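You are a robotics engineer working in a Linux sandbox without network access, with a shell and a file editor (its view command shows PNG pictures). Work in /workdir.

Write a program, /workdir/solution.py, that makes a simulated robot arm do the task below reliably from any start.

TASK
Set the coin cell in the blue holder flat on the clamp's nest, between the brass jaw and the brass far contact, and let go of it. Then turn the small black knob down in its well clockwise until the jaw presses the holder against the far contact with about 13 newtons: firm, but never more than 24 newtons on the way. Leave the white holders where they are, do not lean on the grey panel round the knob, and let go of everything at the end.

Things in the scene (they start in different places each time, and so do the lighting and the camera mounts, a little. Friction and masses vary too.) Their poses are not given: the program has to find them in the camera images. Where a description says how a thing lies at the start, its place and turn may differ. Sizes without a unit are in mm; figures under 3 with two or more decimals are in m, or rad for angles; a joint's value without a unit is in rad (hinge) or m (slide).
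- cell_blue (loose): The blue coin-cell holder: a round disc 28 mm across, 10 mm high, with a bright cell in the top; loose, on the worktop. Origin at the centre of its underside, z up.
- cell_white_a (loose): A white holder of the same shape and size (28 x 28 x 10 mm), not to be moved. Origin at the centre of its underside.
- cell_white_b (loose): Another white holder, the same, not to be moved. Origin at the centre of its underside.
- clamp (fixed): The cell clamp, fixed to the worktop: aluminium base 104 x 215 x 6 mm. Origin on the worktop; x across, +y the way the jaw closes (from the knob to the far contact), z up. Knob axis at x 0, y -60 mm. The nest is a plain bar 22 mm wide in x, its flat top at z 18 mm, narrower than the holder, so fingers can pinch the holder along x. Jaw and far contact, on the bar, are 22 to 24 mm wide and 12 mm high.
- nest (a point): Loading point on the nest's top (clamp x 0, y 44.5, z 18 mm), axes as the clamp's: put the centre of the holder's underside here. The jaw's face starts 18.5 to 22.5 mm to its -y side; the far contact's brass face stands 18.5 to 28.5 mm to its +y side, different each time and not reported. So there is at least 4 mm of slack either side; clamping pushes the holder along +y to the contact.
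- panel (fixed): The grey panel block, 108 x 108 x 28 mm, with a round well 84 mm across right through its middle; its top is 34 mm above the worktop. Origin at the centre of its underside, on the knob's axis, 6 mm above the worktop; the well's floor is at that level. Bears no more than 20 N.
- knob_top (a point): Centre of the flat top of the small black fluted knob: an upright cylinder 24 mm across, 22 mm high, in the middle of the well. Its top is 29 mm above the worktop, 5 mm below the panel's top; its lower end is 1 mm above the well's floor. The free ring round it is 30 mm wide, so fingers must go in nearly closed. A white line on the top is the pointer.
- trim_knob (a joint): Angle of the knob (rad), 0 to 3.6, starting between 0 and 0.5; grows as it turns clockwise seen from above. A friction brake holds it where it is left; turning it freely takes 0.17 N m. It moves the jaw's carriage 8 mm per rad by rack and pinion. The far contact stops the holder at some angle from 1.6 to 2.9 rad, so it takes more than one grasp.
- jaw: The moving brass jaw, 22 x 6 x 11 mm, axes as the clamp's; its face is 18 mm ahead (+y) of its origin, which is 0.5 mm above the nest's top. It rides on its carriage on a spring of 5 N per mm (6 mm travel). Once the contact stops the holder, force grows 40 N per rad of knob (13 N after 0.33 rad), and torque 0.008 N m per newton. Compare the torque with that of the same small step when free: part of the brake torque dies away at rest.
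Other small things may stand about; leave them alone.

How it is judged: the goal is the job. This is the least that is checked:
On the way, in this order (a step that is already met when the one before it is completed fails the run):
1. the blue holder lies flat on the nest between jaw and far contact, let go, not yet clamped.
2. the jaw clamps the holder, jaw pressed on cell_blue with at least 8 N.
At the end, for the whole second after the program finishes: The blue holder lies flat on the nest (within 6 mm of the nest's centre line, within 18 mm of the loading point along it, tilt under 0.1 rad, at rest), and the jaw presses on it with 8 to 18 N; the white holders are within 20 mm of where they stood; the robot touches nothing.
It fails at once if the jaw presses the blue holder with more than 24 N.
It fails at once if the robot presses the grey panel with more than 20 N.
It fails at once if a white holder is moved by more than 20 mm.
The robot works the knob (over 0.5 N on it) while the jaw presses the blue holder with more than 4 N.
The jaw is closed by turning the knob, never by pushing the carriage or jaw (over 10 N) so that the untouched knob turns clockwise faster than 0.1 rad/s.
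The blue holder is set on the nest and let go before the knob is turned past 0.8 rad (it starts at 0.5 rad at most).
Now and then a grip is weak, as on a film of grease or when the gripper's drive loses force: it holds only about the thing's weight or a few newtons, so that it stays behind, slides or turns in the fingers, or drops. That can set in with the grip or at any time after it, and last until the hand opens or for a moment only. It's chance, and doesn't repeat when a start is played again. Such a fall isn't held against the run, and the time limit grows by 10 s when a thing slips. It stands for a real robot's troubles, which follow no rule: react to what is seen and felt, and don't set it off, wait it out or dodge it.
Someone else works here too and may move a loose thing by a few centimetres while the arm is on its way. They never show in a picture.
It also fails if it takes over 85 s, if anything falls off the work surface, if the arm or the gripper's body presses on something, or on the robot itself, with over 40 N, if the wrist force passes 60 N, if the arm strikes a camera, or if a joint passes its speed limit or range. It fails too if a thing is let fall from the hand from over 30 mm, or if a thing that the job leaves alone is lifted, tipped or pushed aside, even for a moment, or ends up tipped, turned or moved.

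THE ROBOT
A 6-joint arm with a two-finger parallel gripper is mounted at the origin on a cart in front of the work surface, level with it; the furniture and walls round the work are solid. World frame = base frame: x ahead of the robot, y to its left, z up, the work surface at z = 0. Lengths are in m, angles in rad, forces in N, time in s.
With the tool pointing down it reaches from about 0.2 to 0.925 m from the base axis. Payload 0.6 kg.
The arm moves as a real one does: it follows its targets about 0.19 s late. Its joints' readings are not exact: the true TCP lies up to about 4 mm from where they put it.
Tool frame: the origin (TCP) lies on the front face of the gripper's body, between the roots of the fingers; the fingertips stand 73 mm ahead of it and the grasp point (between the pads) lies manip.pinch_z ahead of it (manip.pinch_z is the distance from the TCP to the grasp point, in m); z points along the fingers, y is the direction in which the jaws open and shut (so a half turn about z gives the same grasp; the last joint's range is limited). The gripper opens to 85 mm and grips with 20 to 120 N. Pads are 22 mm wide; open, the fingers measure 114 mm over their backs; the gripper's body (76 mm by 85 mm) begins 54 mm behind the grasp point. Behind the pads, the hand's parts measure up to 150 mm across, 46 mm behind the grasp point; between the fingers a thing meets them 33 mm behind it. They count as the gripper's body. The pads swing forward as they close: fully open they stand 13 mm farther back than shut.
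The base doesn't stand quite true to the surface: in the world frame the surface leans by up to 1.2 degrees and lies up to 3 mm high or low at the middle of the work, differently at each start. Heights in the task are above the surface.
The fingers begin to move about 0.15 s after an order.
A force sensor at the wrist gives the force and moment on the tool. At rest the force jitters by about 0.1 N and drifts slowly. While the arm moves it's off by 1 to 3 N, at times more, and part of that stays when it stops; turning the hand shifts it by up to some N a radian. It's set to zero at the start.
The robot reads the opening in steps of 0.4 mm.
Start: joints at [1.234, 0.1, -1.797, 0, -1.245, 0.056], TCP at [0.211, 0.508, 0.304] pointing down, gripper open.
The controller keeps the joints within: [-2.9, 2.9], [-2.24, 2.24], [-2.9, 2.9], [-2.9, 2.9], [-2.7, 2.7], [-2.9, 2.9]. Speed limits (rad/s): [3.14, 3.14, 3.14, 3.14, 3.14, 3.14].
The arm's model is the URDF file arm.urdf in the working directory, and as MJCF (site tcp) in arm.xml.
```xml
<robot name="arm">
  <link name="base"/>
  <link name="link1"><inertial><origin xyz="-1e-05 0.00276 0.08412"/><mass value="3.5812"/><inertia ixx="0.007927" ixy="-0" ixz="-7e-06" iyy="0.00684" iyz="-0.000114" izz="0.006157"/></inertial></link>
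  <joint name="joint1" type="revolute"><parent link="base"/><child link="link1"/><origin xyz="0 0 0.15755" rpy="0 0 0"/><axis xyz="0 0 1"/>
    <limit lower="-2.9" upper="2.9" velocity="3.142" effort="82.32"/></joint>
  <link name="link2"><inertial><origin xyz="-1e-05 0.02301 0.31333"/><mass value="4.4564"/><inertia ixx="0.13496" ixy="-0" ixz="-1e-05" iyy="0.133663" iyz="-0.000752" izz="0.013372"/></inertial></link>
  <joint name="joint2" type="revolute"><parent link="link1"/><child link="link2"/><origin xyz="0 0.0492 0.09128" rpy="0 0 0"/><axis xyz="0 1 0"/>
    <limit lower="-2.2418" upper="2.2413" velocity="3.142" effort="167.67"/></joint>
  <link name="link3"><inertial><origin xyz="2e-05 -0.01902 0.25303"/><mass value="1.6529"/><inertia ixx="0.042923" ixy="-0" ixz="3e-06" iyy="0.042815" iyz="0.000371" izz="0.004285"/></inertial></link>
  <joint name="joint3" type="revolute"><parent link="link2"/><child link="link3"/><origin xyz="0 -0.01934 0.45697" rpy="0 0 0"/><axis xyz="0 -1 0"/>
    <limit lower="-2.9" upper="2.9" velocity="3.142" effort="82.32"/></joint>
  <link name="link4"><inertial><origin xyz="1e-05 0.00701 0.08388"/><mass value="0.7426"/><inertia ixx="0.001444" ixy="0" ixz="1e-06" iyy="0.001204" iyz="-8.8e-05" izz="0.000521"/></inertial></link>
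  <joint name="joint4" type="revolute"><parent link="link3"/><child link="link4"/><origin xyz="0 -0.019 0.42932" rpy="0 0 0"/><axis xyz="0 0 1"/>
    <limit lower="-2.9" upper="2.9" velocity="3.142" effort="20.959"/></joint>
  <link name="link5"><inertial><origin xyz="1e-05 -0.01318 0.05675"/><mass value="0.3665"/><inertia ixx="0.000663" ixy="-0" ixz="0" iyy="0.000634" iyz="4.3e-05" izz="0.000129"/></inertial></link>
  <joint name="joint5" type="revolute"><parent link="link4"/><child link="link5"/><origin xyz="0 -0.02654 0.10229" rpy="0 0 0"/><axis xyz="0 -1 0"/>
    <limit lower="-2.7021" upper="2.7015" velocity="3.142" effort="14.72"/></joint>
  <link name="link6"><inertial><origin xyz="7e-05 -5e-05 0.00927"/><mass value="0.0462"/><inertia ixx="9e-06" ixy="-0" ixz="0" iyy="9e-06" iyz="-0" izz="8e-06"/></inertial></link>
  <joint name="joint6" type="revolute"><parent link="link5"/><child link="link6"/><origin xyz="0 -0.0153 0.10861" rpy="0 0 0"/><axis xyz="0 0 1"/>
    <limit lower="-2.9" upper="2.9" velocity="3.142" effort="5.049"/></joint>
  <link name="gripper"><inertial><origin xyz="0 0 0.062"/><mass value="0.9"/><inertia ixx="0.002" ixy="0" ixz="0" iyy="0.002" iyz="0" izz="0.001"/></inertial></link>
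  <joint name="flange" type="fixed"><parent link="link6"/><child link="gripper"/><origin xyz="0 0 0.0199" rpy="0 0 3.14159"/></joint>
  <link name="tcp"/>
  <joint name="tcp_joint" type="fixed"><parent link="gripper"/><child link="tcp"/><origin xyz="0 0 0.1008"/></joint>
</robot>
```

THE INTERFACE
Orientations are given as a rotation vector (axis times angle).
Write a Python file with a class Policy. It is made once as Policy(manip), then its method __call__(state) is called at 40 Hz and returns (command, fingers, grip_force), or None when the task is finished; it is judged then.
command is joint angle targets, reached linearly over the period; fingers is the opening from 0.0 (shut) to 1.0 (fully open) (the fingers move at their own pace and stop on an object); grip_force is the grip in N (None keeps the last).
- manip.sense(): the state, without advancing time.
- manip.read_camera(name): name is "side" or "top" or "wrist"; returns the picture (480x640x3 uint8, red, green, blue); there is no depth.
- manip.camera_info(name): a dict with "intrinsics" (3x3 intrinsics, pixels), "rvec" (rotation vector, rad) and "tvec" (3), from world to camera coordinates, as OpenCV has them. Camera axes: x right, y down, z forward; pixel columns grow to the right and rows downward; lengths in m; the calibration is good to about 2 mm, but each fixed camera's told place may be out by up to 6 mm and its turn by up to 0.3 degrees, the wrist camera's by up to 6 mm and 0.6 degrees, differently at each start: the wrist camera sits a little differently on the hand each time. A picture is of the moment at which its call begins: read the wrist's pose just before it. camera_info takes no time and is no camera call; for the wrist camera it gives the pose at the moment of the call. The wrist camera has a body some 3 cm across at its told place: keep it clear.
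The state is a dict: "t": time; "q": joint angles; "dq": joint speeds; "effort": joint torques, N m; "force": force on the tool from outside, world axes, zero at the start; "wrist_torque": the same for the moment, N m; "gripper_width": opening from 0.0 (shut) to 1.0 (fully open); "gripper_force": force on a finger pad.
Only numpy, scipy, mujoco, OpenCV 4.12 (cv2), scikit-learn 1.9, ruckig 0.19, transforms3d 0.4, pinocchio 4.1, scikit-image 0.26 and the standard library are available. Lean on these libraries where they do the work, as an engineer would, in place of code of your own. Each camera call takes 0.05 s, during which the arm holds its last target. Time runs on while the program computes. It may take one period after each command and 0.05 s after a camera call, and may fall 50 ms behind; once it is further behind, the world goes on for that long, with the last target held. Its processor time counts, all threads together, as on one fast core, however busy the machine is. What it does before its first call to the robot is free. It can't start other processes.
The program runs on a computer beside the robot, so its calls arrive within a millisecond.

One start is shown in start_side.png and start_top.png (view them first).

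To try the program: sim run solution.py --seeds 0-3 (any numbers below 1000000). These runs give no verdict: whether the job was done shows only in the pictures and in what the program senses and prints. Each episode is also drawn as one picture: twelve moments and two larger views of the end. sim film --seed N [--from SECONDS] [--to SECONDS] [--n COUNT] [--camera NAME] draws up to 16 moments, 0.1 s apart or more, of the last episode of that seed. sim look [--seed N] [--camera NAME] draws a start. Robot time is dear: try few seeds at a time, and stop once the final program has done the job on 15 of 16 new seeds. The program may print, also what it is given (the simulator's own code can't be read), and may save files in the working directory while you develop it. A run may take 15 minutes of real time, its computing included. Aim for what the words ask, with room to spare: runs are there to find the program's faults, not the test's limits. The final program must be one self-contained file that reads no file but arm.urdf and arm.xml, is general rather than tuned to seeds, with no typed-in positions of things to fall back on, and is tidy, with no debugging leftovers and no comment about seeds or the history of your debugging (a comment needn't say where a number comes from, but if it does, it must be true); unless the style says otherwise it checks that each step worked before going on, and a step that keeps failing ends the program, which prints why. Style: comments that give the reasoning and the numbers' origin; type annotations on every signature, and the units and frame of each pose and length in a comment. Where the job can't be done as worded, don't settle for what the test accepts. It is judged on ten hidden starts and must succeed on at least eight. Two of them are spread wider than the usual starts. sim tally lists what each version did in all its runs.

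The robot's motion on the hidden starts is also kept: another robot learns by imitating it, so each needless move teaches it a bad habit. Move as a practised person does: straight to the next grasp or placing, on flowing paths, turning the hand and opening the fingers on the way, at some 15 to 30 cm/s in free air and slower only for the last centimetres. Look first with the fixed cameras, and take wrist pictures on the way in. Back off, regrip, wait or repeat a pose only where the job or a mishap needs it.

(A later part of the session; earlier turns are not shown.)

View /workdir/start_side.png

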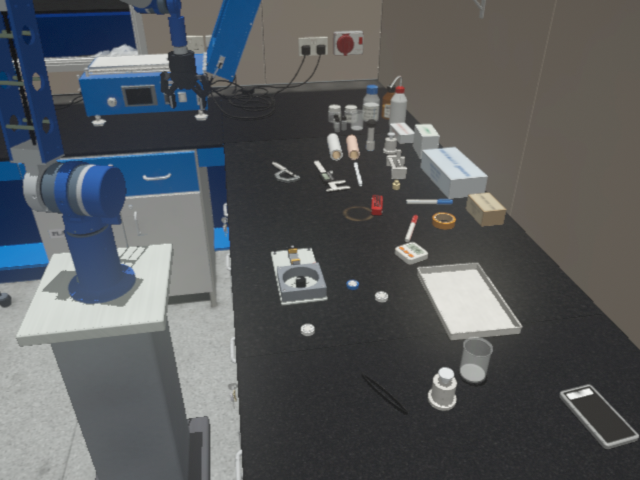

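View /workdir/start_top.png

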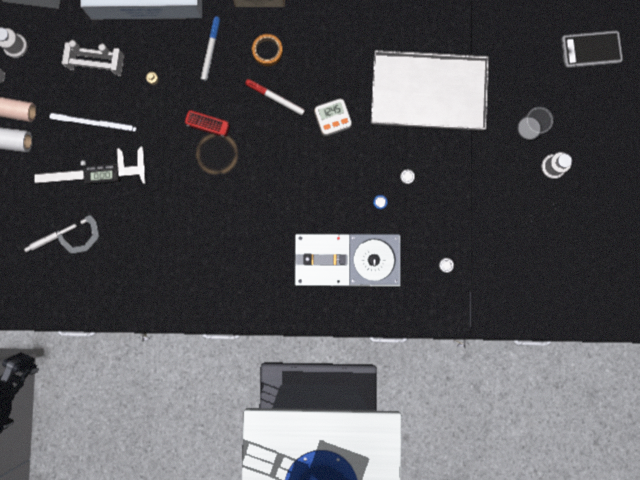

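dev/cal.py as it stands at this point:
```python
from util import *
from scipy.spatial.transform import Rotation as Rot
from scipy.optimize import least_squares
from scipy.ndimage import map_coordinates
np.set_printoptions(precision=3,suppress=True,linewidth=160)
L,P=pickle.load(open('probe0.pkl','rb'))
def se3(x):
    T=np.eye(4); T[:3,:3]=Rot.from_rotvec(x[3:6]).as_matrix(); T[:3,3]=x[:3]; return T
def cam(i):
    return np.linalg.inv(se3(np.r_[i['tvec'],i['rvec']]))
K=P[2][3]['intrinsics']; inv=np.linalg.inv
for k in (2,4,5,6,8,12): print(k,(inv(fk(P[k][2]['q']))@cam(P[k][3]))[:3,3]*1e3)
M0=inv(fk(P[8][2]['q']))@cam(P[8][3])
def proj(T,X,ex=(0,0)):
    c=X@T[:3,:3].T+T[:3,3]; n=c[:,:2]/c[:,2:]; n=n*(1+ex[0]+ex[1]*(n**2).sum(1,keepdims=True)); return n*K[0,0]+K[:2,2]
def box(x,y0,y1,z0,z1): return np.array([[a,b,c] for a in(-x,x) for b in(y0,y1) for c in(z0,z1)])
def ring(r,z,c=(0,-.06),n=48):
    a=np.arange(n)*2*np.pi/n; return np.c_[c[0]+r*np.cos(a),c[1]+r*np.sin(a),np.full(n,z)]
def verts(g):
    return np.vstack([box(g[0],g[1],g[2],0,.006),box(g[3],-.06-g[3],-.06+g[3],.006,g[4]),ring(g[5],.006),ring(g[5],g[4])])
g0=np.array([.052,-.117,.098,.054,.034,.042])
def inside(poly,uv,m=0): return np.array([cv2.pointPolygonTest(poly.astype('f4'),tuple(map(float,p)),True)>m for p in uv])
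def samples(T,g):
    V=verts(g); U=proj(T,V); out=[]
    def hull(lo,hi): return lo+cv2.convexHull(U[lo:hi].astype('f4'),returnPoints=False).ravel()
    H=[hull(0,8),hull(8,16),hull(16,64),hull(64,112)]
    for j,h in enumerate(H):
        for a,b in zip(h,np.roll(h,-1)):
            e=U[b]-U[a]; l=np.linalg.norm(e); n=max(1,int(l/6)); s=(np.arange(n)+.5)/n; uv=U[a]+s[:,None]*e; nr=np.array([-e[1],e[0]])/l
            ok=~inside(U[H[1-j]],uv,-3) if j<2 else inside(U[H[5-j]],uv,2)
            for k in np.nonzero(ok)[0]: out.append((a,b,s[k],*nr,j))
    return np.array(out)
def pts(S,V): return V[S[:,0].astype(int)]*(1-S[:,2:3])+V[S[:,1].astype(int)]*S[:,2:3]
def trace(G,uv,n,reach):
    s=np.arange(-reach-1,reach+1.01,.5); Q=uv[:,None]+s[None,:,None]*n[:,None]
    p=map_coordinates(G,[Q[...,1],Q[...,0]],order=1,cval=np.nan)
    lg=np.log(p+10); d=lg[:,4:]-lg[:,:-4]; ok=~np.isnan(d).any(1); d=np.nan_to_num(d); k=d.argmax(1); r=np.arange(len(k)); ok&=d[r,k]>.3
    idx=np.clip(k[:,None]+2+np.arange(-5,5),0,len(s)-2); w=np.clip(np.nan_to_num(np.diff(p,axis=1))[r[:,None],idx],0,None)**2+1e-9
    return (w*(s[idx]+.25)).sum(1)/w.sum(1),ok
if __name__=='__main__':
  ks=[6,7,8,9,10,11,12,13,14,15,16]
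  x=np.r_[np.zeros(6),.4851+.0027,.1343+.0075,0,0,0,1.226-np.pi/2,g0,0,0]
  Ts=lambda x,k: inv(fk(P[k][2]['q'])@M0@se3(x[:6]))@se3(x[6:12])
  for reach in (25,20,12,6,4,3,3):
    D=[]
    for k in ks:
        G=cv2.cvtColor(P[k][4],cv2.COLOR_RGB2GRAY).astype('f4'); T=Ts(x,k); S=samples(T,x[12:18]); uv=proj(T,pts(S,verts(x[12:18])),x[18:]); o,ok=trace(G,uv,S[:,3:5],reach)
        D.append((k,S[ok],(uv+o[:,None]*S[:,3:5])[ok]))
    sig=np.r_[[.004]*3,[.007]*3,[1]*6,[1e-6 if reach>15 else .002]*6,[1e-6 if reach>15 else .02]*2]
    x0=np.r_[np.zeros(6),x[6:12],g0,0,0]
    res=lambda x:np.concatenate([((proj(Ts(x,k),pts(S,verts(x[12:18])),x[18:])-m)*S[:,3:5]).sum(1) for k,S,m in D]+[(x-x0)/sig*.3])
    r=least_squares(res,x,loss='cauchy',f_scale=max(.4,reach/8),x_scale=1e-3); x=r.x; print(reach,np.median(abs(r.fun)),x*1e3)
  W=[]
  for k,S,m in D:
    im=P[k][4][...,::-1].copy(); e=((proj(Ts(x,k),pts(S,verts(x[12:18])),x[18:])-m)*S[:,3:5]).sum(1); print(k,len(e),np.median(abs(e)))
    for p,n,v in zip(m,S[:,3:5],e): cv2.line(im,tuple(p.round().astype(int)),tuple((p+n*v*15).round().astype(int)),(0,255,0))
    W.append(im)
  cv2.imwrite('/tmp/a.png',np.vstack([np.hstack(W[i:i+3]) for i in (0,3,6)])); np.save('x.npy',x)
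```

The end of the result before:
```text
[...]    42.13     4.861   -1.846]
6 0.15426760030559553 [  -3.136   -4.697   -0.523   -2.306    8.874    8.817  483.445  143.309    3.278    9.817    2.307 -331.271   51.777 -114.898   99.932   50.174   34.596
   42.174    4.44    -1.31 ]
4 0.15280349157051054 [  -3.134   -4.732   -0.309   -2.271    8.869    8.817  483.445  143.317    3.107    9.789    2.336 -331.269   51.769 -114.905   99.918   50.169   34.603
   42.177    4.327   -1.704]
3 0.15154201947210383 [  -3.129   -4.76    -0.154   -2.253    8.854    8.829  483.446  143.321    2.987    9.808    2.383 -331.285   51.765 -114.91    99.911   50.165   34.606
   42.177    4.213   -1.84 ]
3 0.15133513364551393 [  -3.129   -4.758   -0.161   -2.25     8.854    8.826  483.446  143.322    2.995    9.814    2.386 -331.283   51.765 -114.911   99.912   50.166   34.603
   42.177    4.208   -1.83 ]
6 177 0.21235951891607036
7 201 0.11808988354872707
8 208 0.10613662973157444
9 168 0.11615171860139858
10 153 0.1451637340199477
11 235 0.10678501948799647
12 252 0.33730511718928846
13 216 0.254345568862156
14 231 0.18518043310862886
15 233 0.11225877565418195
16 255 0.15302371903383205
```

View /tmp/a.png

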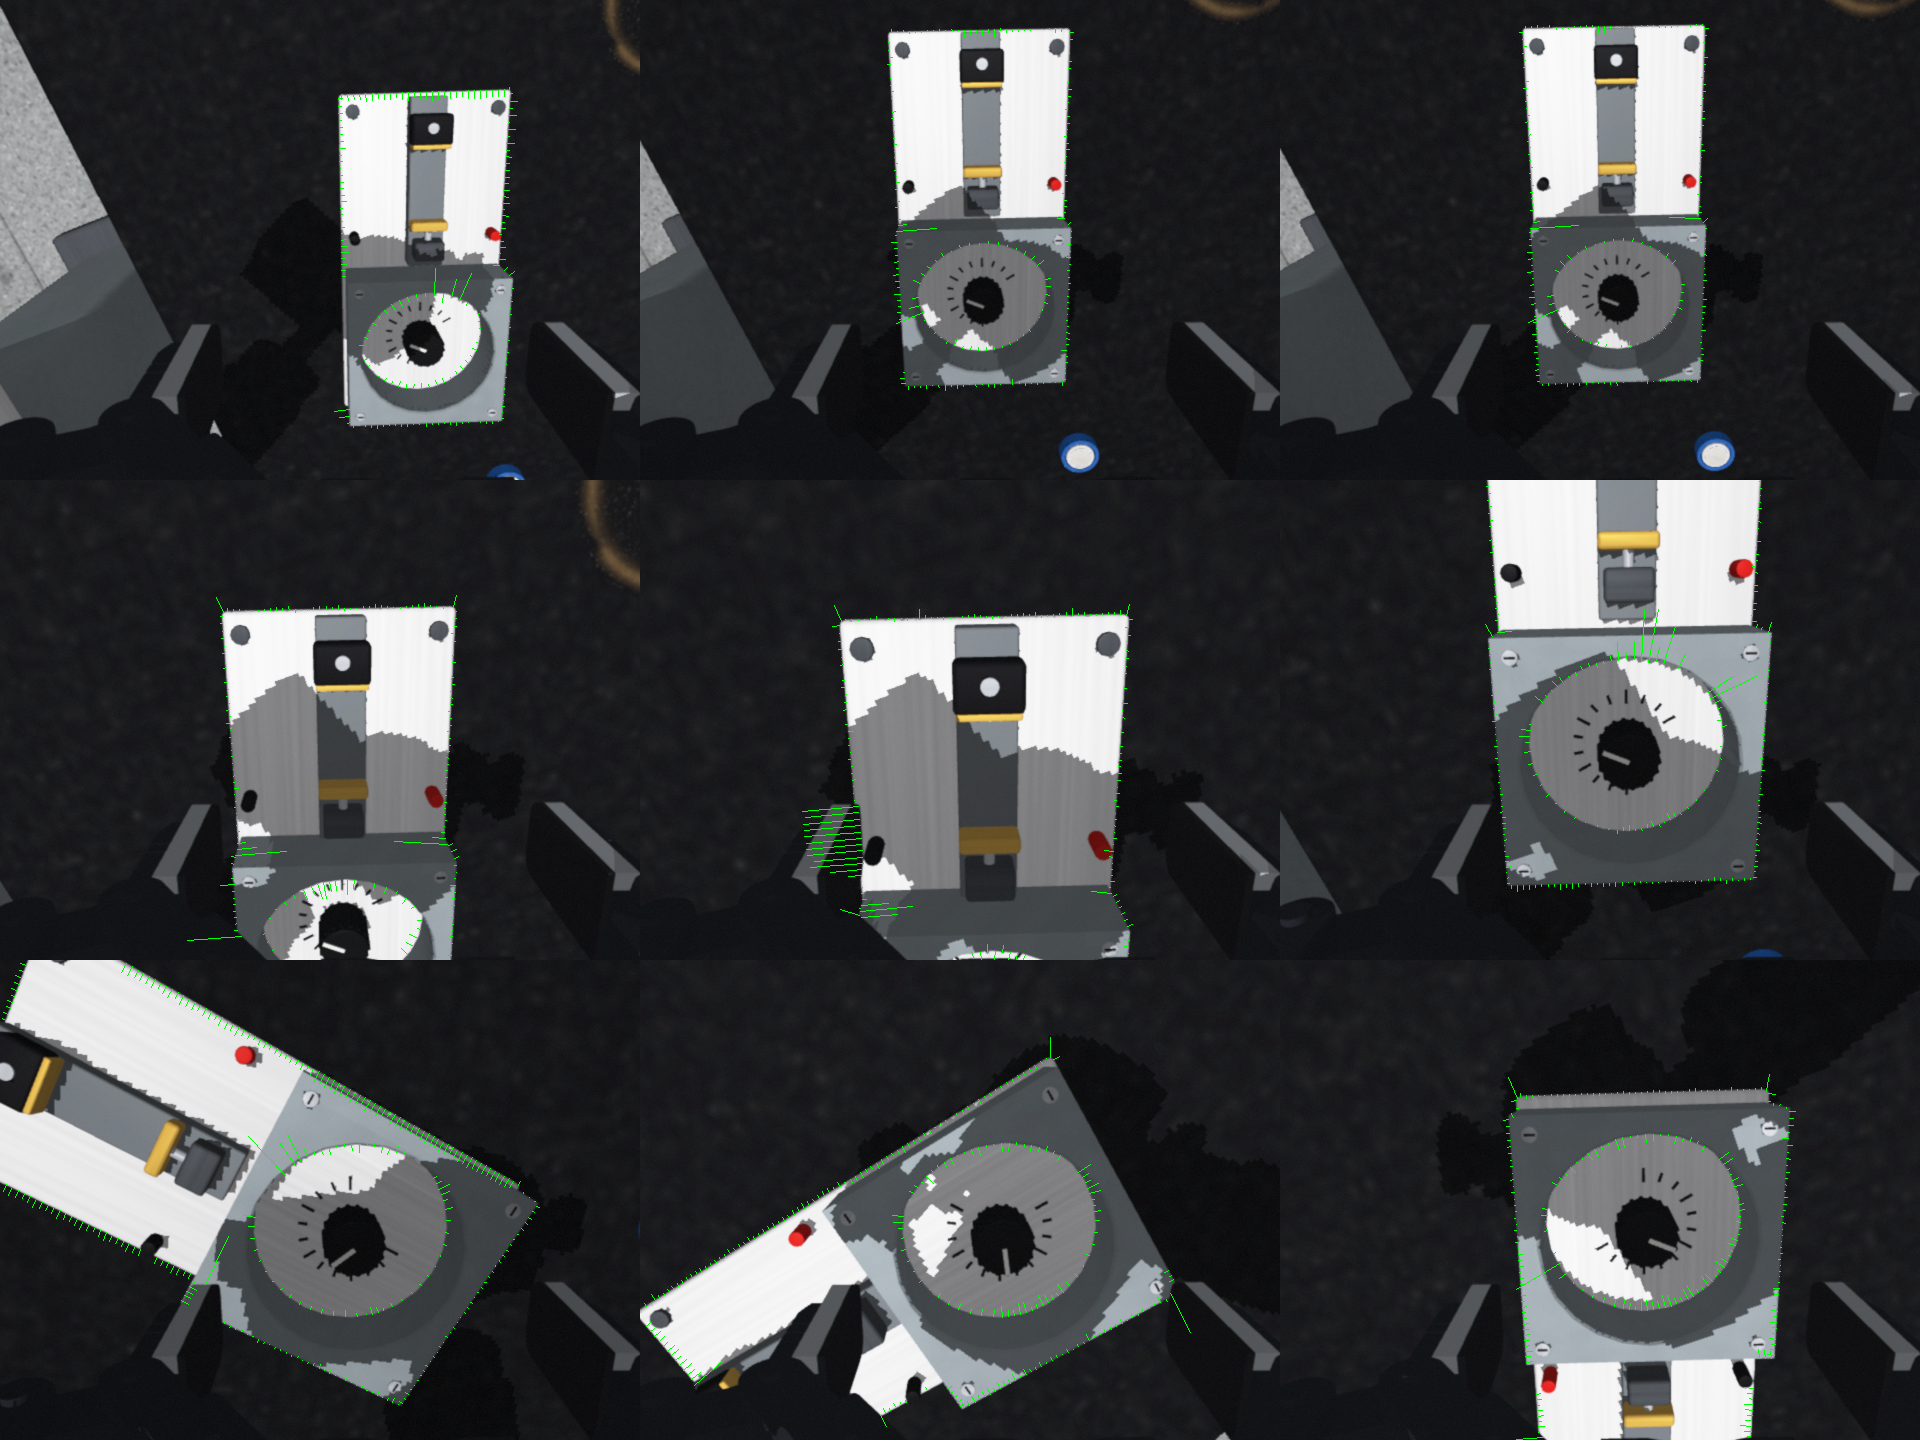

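```bash
cd /workdir/dev; cat > cal2.py <<'E'
from cal import *
x=np.load('x.npy')
def padpts(w,g):
    ph=np.radians(-5.5)+w*np.radians(45.56)*g[5]; h=.0055+.0575*np.sin(ph); tip=.073-.0572+.0575*np.cos(ph)
    X=[];B=[]
    for s in(-1,1):
        yi,yo=s*(h+g[1]),s*(h+g[2])
        for z in np.linspace(.002,.032,12):
            X+=[[g[0],yi+s*g[4]*z,tip-z],[g[0],yo+s*g[4]*z,tip-z]]; B+=[[0,s,0],[0,-s,0]]
        for u in np.linspace(.2,.8,6): X.append([g[0],yi+(yo-yi)*u,tip]); B.append([0,0,-1])
        for u in np.linspace(.75,.9,2): X.append([g[0],yi+(yo-yi)*u,tip-g[3]]); B.append([0,0,1])
    return np.array(X),np.array(B,float)
def nrm(T,X,B):
    tan=np.cross(B,[1,0,0]); t=proj(T,X+tan*1e-4)-proj(T,X); n=np.c_[-t[:,1],t[:,0]]; n/=np.linalg.norm(n,axis=1)[:,None]
    return n*np.sign((n*(proj(T,X+B*1e-4)-proj(T,X))).sum(1))[:,None]
ks=[2,4,8,9,11,15,17,18,19,20,21,22,23,24]
p=np.r_[.011,.0012,.0065,.0375,0,1,x[:6]]; p0=p.copy()
for reach in (6,5,3,2,2):
    D=[]
    for k in ks:
        G=cv2.cvtColor(P[k][4],cv2.COLOR_RGB2GRAY).astype('f4'); T=inv(M0@se3(p[6:])); w=P[k][2]['gripper_width']; X,B=padpts(w,p); uv=proj(T,X,x[18:]); n=nrm(T,X,B); o,ok=trace(G,uv,n,reach)
        D.append((k,w,ok,n,uv+o[:,None]*n))
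    sig=np.array([1,1,1,1,1,1,1e-5,1e-5,1,1e-5,1e-5,1e-5]); sig[5]=1e-4
    res=lambda p:np.concatenate([((proj(inv(M0@se3(p[6:])),padpts(w,p)[0],x[18:])-m)*n).sum(1)[ok] for k,w,ok,n,m in D]+[(p-p0)/sig])
    r=least_squares(res,p,loss='cauchy',f_scale=.5,x_scale=1e-3); p=r.x; print(np.median(abs(r.fun)),p*1e3)
for k,w,ok,n,m in D:
    e=((proj(inv(M0@se3(p[6:])),padpts(w,p)[0],x[18:])-m)*n).sum(1); e[~ok]=np.nan
    print(k,round(w,2),np.array([np.nanmedian(e[o:o+32][s]) for o in(0,32) for s in (slice(0,24,2),slice(1,24,2),slice(24,30),slice(30,32))]).round(2))
np.save('p.npy',p)
# rectified views of the bar at the brass parts' top
out=[]
for k in (6,8,9,10,12):
  for z in (.030,):
    T=inv(fk(P[k][2]['q'])@M0@se3(x[:6]))@se3(x[6:12]); xs,ys=np.meshgrid(np.arange(-.02,.02,.000125),np.arange(.1,-.015,-.000125))
    uv=proj(T,np.c_[xs.ravel(),ys.ravel(),np.full(xs.size,z)],x[18:]).astype('f4').reshape(*xs.shape,2); im=cv2.remap(P[k][4][...,::-1],uv,None,cv2.INTER_CUBIC)
    for y in range(-10,100,10): cv2.line(im,(0,(100-y)*8),(30,(100-y)*8),(0,200,0)); cv2.putText(im,str(y),(0,(100-y)*8-2),0,.4,(0,200,0))
    out.append(im)
cv2.imwrite('/tmp/a.png',np.hstack(out))
E
python cal2.py 2>&1 | grep -v -i warn
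```

View /tmp/a.png

```text
  print(k,round(w,2),np.array([np.nanmedian(e[o:o+32][s]) for o in(0,32) for s in (slice(0,24,2),slice(1,24,2),slice(24,30),slice(30,32))]).round(2))
2 [ 65.42  -12.818 -69.563]
4 [ 65.421 -12.819 -69.564]
5 [ 65.421 -12.819 -69.565]
6 [ 65.418 -12.817 -69.558]
8 [ 65.418 -12.819 -69.562]
12 [ 65.418 -12.816 -69.558]
0.2223369742638691 [ 12.303  -1.91    2.774  31.038   4.715 999.999  -1.574  -4.758  15.152  -2.251   8.854   8.826]
0.2084617544812689 [ 12.397  -2.008   2.65   30.741   4.165 999.999  -1.506  -4.758  15.725  -2.251   8.854   8.826]
0.1976275299223707 [ 12.401  -2.006   2.644  30.684   3.947 999.999  -1.504  -4.758  15.74   -2.251   8.854   8.826]
0.18869057788580237 [ 12.41   -2.025   2.624  30.683   4.131 999.999  -1.497  -4.758  15.791  -2.251   8.854   8.826]
0.18719546138895088 [ 12.41   -2.024   2.626  30.679   4.101 999.999  -1.497  -4.758  15.789  -2.251   8.854   8.826]
2 1.0 [-0.13  0.16   nan -0.73  0.04 -0.11 -0.14  2.49]
4 1.0 [-0.12  0.14   nan -0.78  0.08 -0.09 -0.16  1.48]
8 1.0 [-0.1   0.11  1.46 -0.78  0.1  -0.11 -0.15  2.49]
9 1.0 [-0.12  0.16  1.45 -0.78  0.09 -0.13 -0.12  2.49]
11 1.0 [-0.12  0.14  1.43 -0.76  0.1  -0.07 -0.12  2.49]
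15 1.0 [-0.12  0.1   1.46 -0.73  0.1  -0.11 -0.14  2.47]
17 0.75 [ 2.09 -1.99   nan -1.7   1.4  -1.31  0.13  0.72]
18 0.55 [ 0.19 -0.19   nan -0.18 -0.22  0.15 -0.9   2.06]
19 0.45 [-2.12  2.23   nan  1.19 -2.25  2.22   nan  2.65]
20 0.33 [  nan   nan -0.74  2.46 -2.51   nan   nan   nan]
21 0.0 [  nan  2.57 -1.56   nan   nan   nan -1.5  -0.62]
22 0.55 [ 0.2  -0.13  0.5  -0.12 -0.22  0.18 -0.15  2.1 ]
23 0.55 [ 0.2  -0.13  0.49 -0.09 -0.22  0.21 -0.16  2.09]
24 0.55 [ 0.22 -0.15  0.49 -0.11 -0.17  0.2  -0.16  2.09]
```

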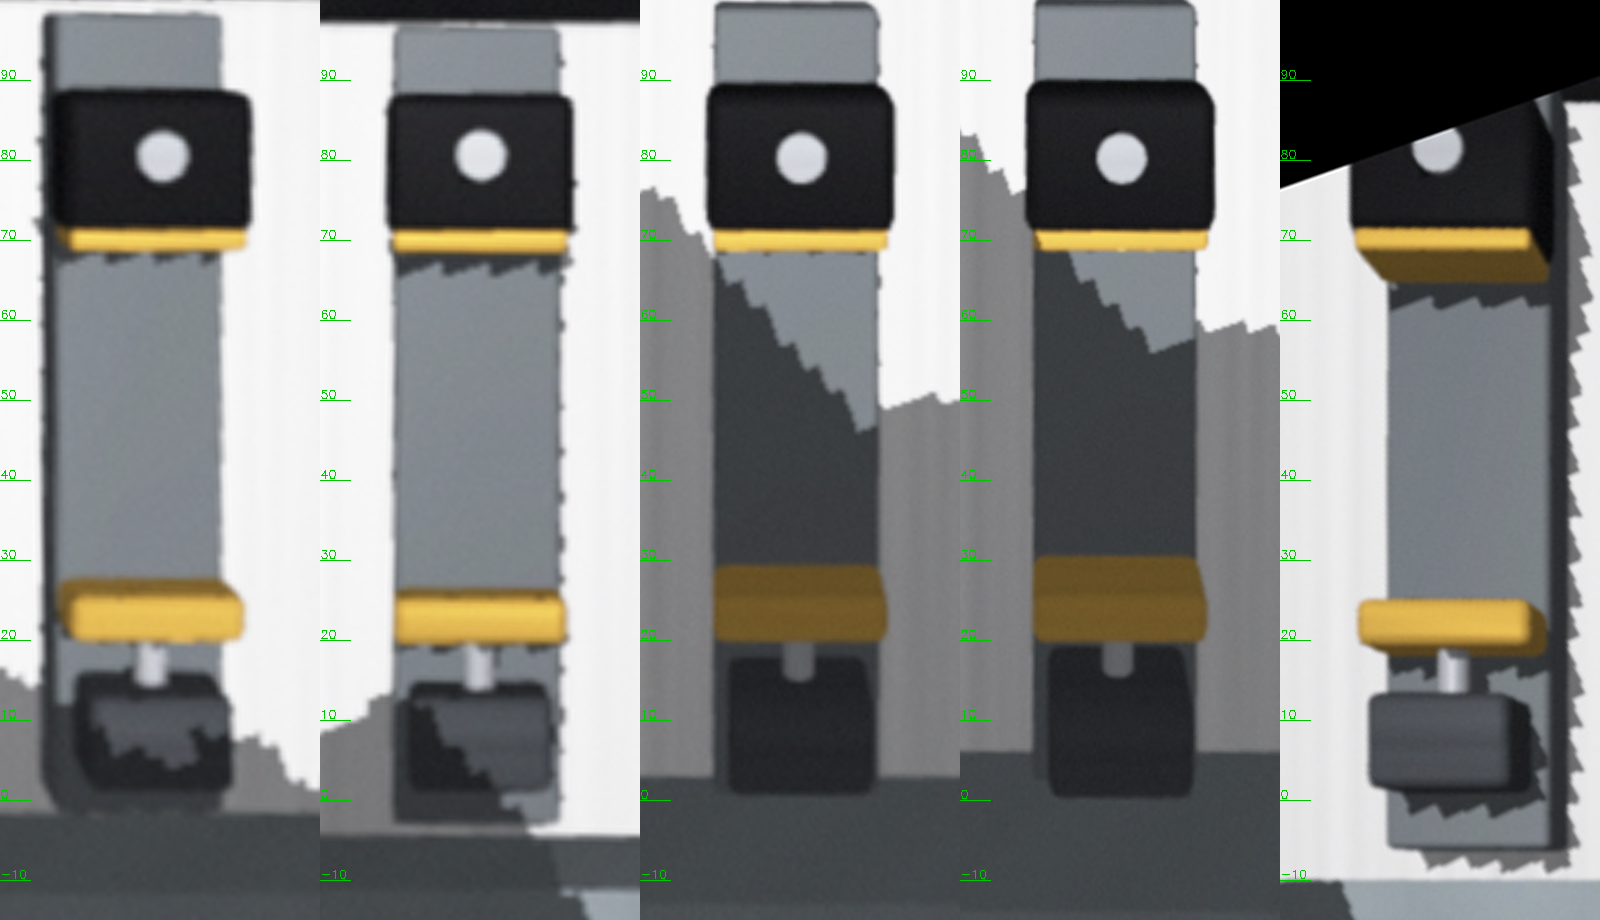

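```bash
cd /workdir/dev; cat > cal3.py <<'E'
from cal import *
x=np.load('x.npy'); h=x[:6].copy(); h[2]=-.001
out=[]
for k in (8,17,22,19,20,21,26):
    T=inv(M0@se3(h)); ys,zs=np.meshgrid(np.arange(-.055,.055,.0001),np.arange(.078,.015,-.0001))
    uv=proj(T,np.c_[np.full(ys.size,.011),ys.ravel(),zs.ravel()],x[18:]).astype('f4').reshape(*ys.shape,2); im=cv2.remap(P[k][4][...,::-1],uv,None,cv2.INTER_CUBIC)
    G=cv2.cvtColor(im,cv2.COLOR_BGR2GRAY).astype(float); row=G[330:370].mean(0); dd=np.gradient(row)
    from scipy.signal import find_peaks
    pk=find_peaks(abs(dd),height=1.2,distance=15)[0]
    print(k,P[k][2]['gripper_width'],[(round(ys[0,i]*1e3,1),round(dd[i],1)) for i in pk])
    im=(255*(im/255)**.6).astype('u1')
    for y in range(-50,60,10): cv2.line(im,(550+y*10,0),(550+y*10,20),(0,200,0)); cv2.putText(im,str(y),(550+y*10,30),0,.5,(0,200,0))
    for z in range(20,80,10): cv2.line(im,(0,780-z*10),(1100,780-z*10),(0,200,0)); cv2.putText(im,str(z),(0,778-z*10),0,.5,(0,200,0))
    out.append(cv2.resize(im,None,fx=.8,fy=.8))
out.append(out[0]*0)
cv2.imwrite('/tmp/a.png',np.vstack([np.hstack(out[i:i+2]) for i in (0,2,4,6)]))
E
python cal3.py | tail -7 | sed 's/np.float64//g'
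```

View /tmp/a.png

```text
8 0.9986065573770491 [((-50.1), (10.7)), ((-44.9), (-11.6)), ((-30.8), (8.2)), ((-28.9), (6.1)), ((-27.0), (-9.5)), ((-17.3), (6.0)), ((-15.8), (3.7)), ((-12.2), (1.7)), ((-8.8), (-8.6)), ((-7.2), (-1.9)), ((9.1), (-5.1)), ((36.0), (-1.3)), ((44.7), (12.2)), ((49.9), (-11.0))]
17 0.7501053864168619 [((-44.3), (-1.6)), ((-39.3), (11.2)), ((-34.1), (-12.5)), ((-29.5), (8.3)), ((-27.1), (2.5)), ((-6.9), (1.3)), ((10.5), (-2.7)), ((23.6), (-4.3)), ((33.9), (13.0)), ((39.1), (-12.6))]
22 0.5522248243559719 [((-36.2), (4.3)), ((-34.6), (-1.4)), ((-30.6), (19.6)), ((-25.4), (-21.3)), ((25.3), (18.5)), ((30.5), (-16.7)), ((34.1), (1.8))]
19 0.450983606557377 [((-43.0), (5.9)), ((-32.1), (-8.8)), ((-26.3), (11.7)), ((-21.1), (-13.2)), ((-18.8), (22.8)), ((-13.5), (-1.3)), ((-10.9), (-1.2)), ((10.0), (-1.9)), ((12.0), (-6.1)), ((21.0), (11.5)), ((26.1), (-10.9))]
20 0.3313348946135831 [((-43.0), (5.7)), ((-27.3), (-15.2)), ((-21.0), (12.0)), ((-15.9), (-11.9)), ((-14.4), (22.5)), ((8.0), (-11.9)), ((15.8), (12.1)), ((21.0), (-11.1)), ((25.1), (9.2)), ((29.5), (-4.2))]
21 0.0 [((-43.0), (5.9)), ((-28.3), (3.8)), ((-14.0), (-23.1)), ((-7.4), (11.5)), ((-1.6), (-12.6)), ((1.6), (13.0)), ((6.7), (-11.7)), ((11.8), (8.5)), ((29.3), (-4.3)), ((34.9), (1.6))]
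26 0.2991217798594848 [((-49.7), (-1.8)), ((-26.1), (2.5)), ((-19.7), (21.6)), ((-14.5), (-22.3)), ((-13.0), (9.6)), ((-11.1), (20.1)), ((5.5), (-12.8)), ((8.1), (-5.9)), ((14.5), (18.7)), ((19.7), (-18.5)), ((24.0), (-2.1)), ((52.5), (1.5))]
```

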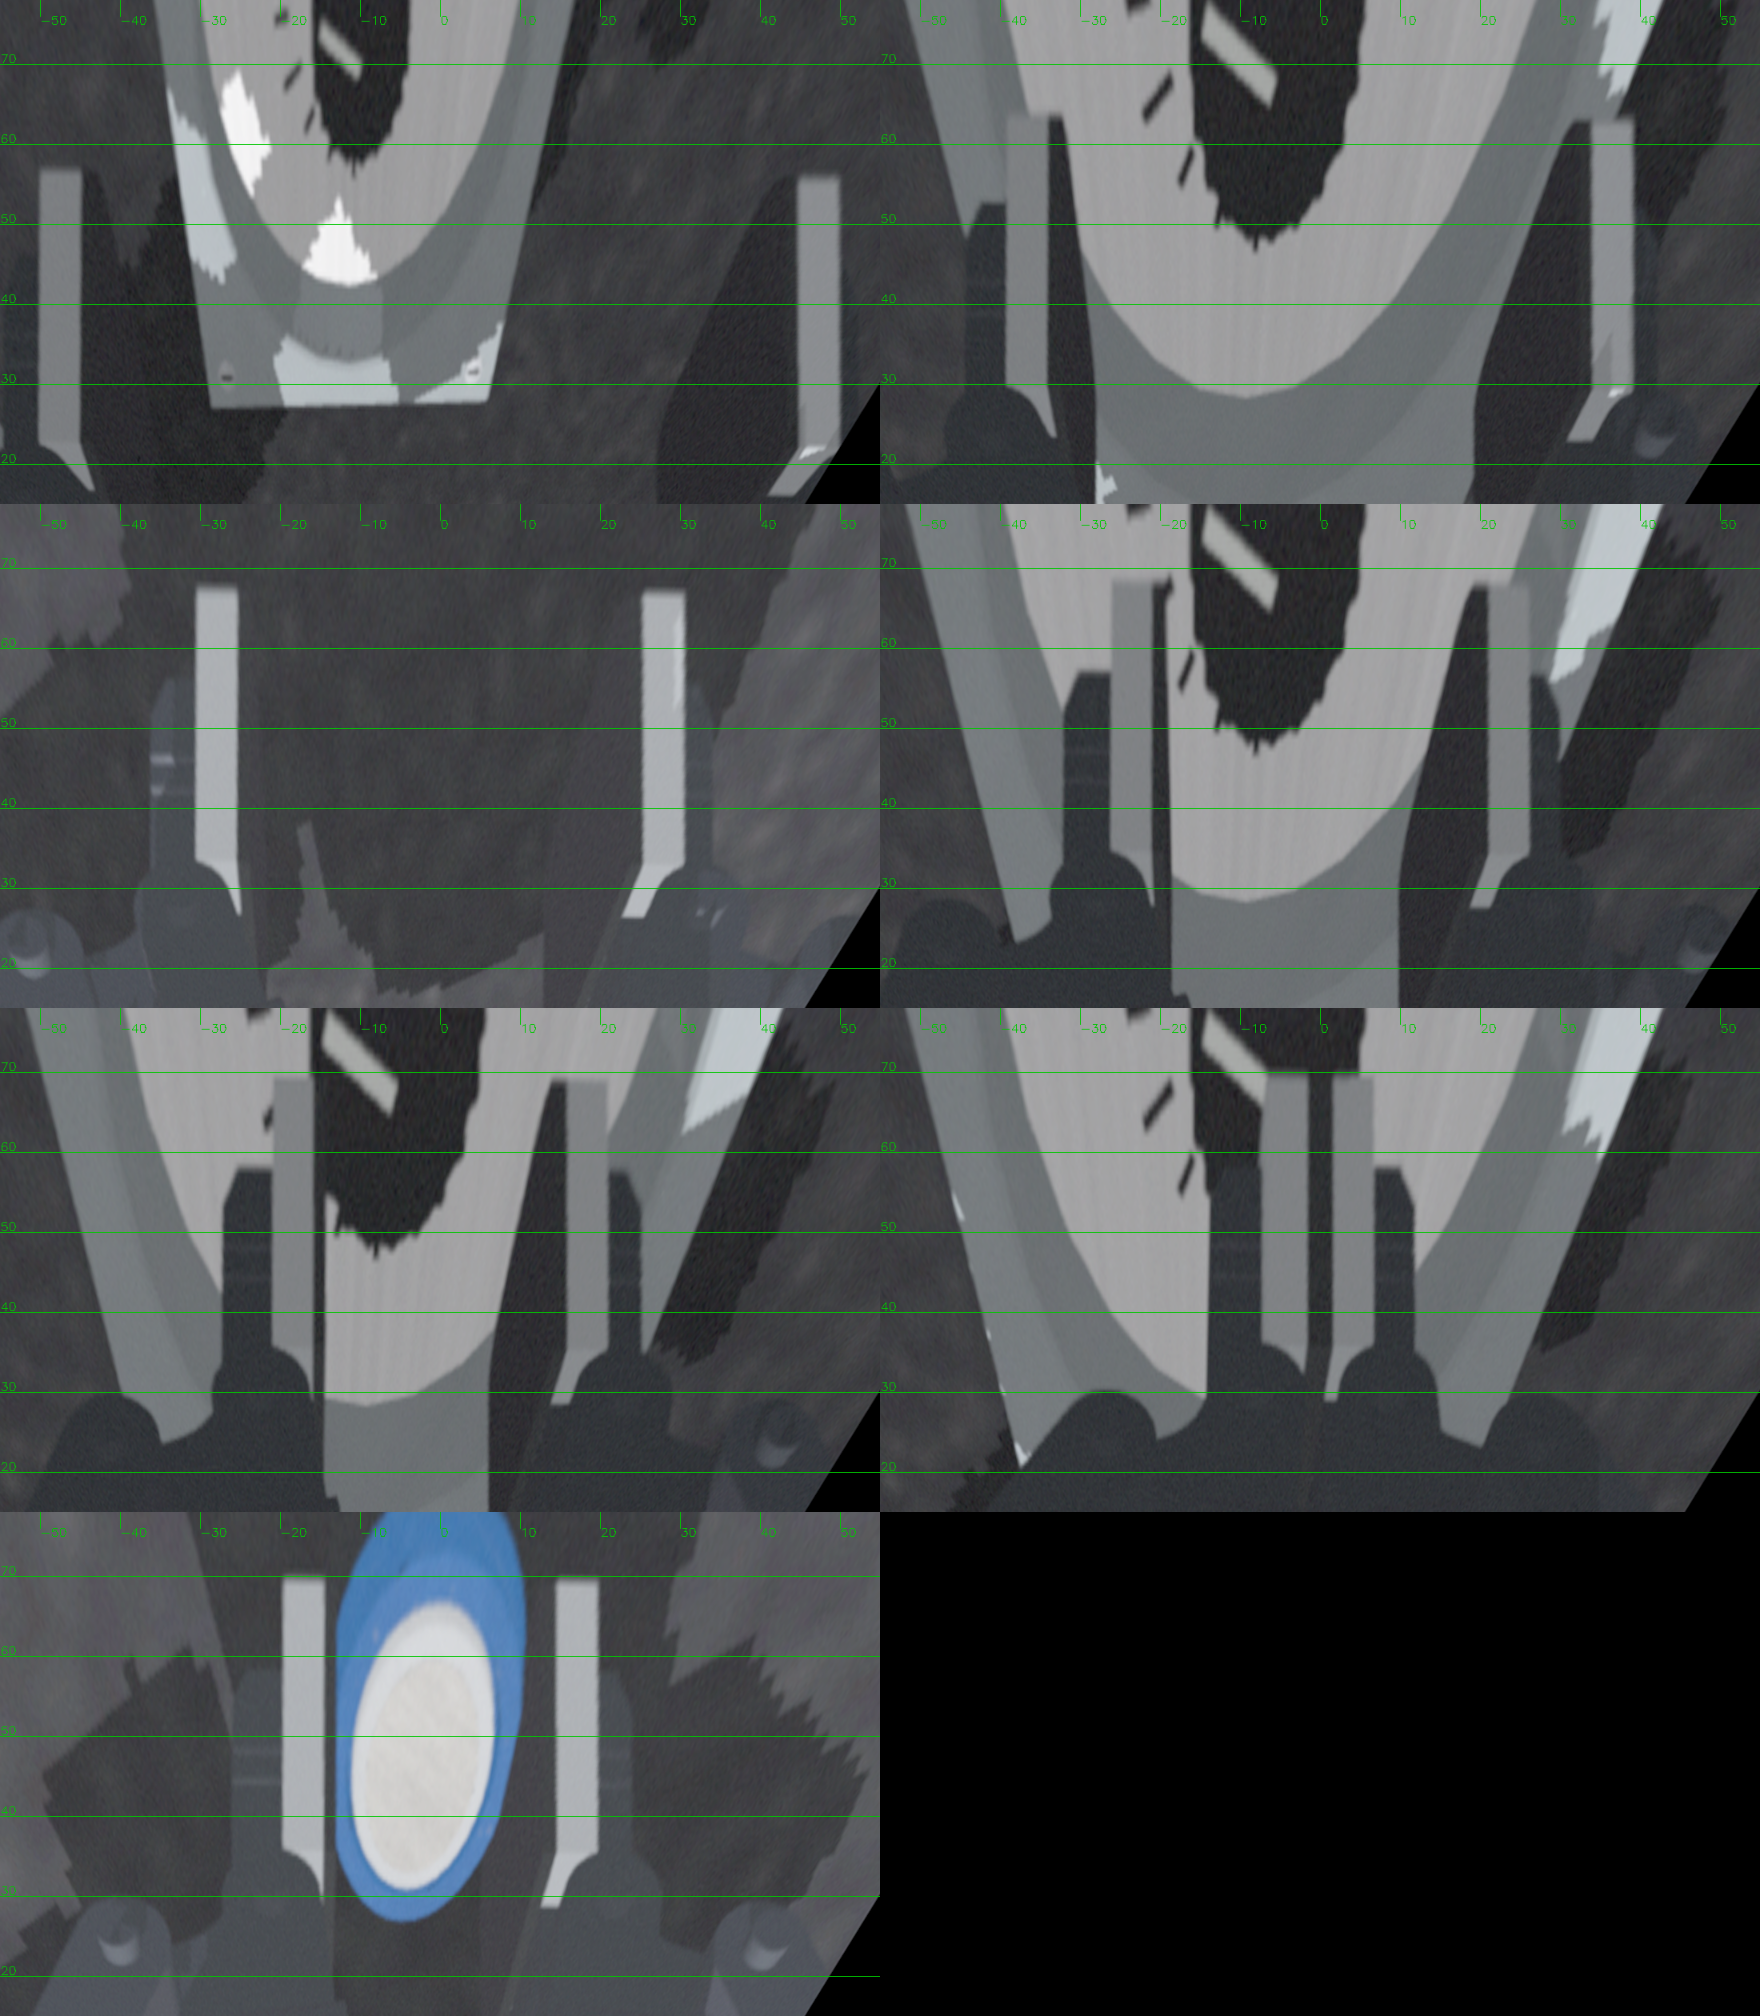

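```bash
cd /workdir/dev; cat > cal4.py <<'E'
from cal import *
x=np.load('x.npy'); h=x[:6].copy(); h[2]=-.001
# lag
t=np.array([l[0]['t'] for l in L]); Q=np.array([l[3] for l in L]); q=np.array([l[0]['q'] for l in L])
tt=np.arange(0,25,.005)
from scipy.signal import lfilter
for j in (0,1,2,4,5):
    kt=np.ravel(np.c_[t+0,t+.025]); 
    kq=np.ravel(np.c_[np.r_[Q[0,j],Q[:-1,j]],Q[:,j]]); u=np.interp(tt,kt+np.arange(len(kt))*1e-9,kq)-Q[0,j]
    def f(p):
        y=u
        for tau in p[:2]: a=np.exp(-.005/abs(tau)); y=lfilter([1-a],[1,-a],y)
        m=t<24; return np.interp(t[m]-p[2],tt,y)+Q[0,j]-q[m,j]
    r=least_squares(f,[.12,.04,.02]); print(j,r.x,abs(r.fun).max())
ks=[22,23,24,25]
def hp(g): return np.vstack([ring(g[3],0,(0,0)),ring(g[3],.01,(0,0)),ring(g[4],g[5],(0,0))])+g[:3]
g=np.array([.487,-.055,.002,.014,.010,.010]); TT=lambda k:inv(fk(P[k][2]['q'])@M0@se3(h))
for reach in (15,8,4,3,3):
    D=[]
    for k in ks:
        f=P[k][4].astype('f4'); G=np.clip(f[...,2]-f[...,0],0,None)+10; V=hp(g); U=proj(TT(k),V,x[18:]); S=[]
        for lo,hi,sg in((0,96,1),(96,144,-1)):
            H=lo+cv2.convexHull(U[lo:hi].astype('f4'),returnPoints=False).ravel()
            for a,b in zip(H,np.roll(H,-1)): e=U[b]-U[a]; S.append((a,b,.5,*(sg*np.array([-e[1],e[0]])/np.linalg.norm(e))))
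        S=np.array(S); uv=proj(TT(k),pts(S,V),x[18:]); o,ok=trace(G,uv,S[:,3:5],reach); D.append((k,S[ok],(uv+o[:,None]*S[:,3:5])[ok]))
    g0=g.copy(); sig=np.array([1,1,1]+[1e-6 if reach>5 else 1]*3)
    res=lambda g:np.concatenate([((proj(TT(k),pts(S,hp(g)),x[18:])-m)*S[:,3:5]).sum(1) for k,S,m in D]+[(g-g0)/sig])
    r=least_squares(res,g,loss='cauchy',f_scale=max(.5,reach/4),x_scale=1e-3); g=r.x; print(np.median(abs(r.fun)),g*1e3)
print(P[25][4][330,320:420:4])
print(P[0][4][253,348:368])
E
python cal4.py | tail -n +7; cd ..; sim look --seed 3 --camera side
```

```bash
cd /workdir; python -c "
import cv2,glob,os
f=max(glob.glob('pics/look_*'),key=os.path.getmtime); a=cv2.imread(f)[200:370,220:450]; cv2.imwrite('/tmp/b.png',cv2.resize(a,None,fx=5,fy=5,interpolation=cv2.INTER_CUBIC))"
```

View /tmp/b.png

```text
0 [0.084 0.04  0.065] 0.0039410846874279315
1 [0.081 0.001 0.105] 0.004086206414544328
2 [0.08  0.034 0.075] 0.003090064339027032
4 [0.104 0.    0.082] 0.0014421406757902933
5 [0.095 0.055 0.04 ] 0.004049099503942943
0.8205316194787311 [487.683 -56.421  -0.349  14.     10.001  10.   ]
0.7964165058604908 [487.69  -56.375  -0.251  13.999  10.001  10.   ]
0.26984568392271335 [487.757 -55.859   1.273  13.531  10.338   9.311]
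0.2577133786485174 [487.758 -55.875   1.216  13.535  10.341   9.33 ]
0.25735454756013215 [487.758 -55.874   1.219  13.535  10.341   9.329]
[[ 27  47  77]
 [ 30  75 139]
 [ 40  85 149]
 [ 41  86 150]
 [ 44  87 152]
 [169 172 177]
 [190 192 196]
 [191 194 196]
 [183 184 184]
 [190 188 185]
 [186 184 181]
 [186 184 181]
 [187 184 180]
 [185 183 180]
 [186 184 181]
 [194 191 188]
 [190 187 185]
 [185 185 184]
 [190 193 197]
 [192 194 198]
 [103 122 158]
 [ 44  86 151]
 [ 47  88 156]
 [ 43  85 151]
 [ 22  24  26]]
[[ 36  34  35]
 [ 31  39  54]
 [ 48  81 129]
 [ 97 137 206]
 [174 188 222]
 [243 241 241]
 [252 249 248]
 [251 249 248]
 [250 248 246]
 [248 246 243]
 [248 246 244]
 [248 246 243]
 [246 241 240]
 [231 229 231]
 [136 153 186]
 [ 76 126 179]
 [ 50  75 104]
 [ 37  40  42]
 [ 41  40  42]
 [ 40  41  42]]
picture: /workdir/pics/look_15.png
```

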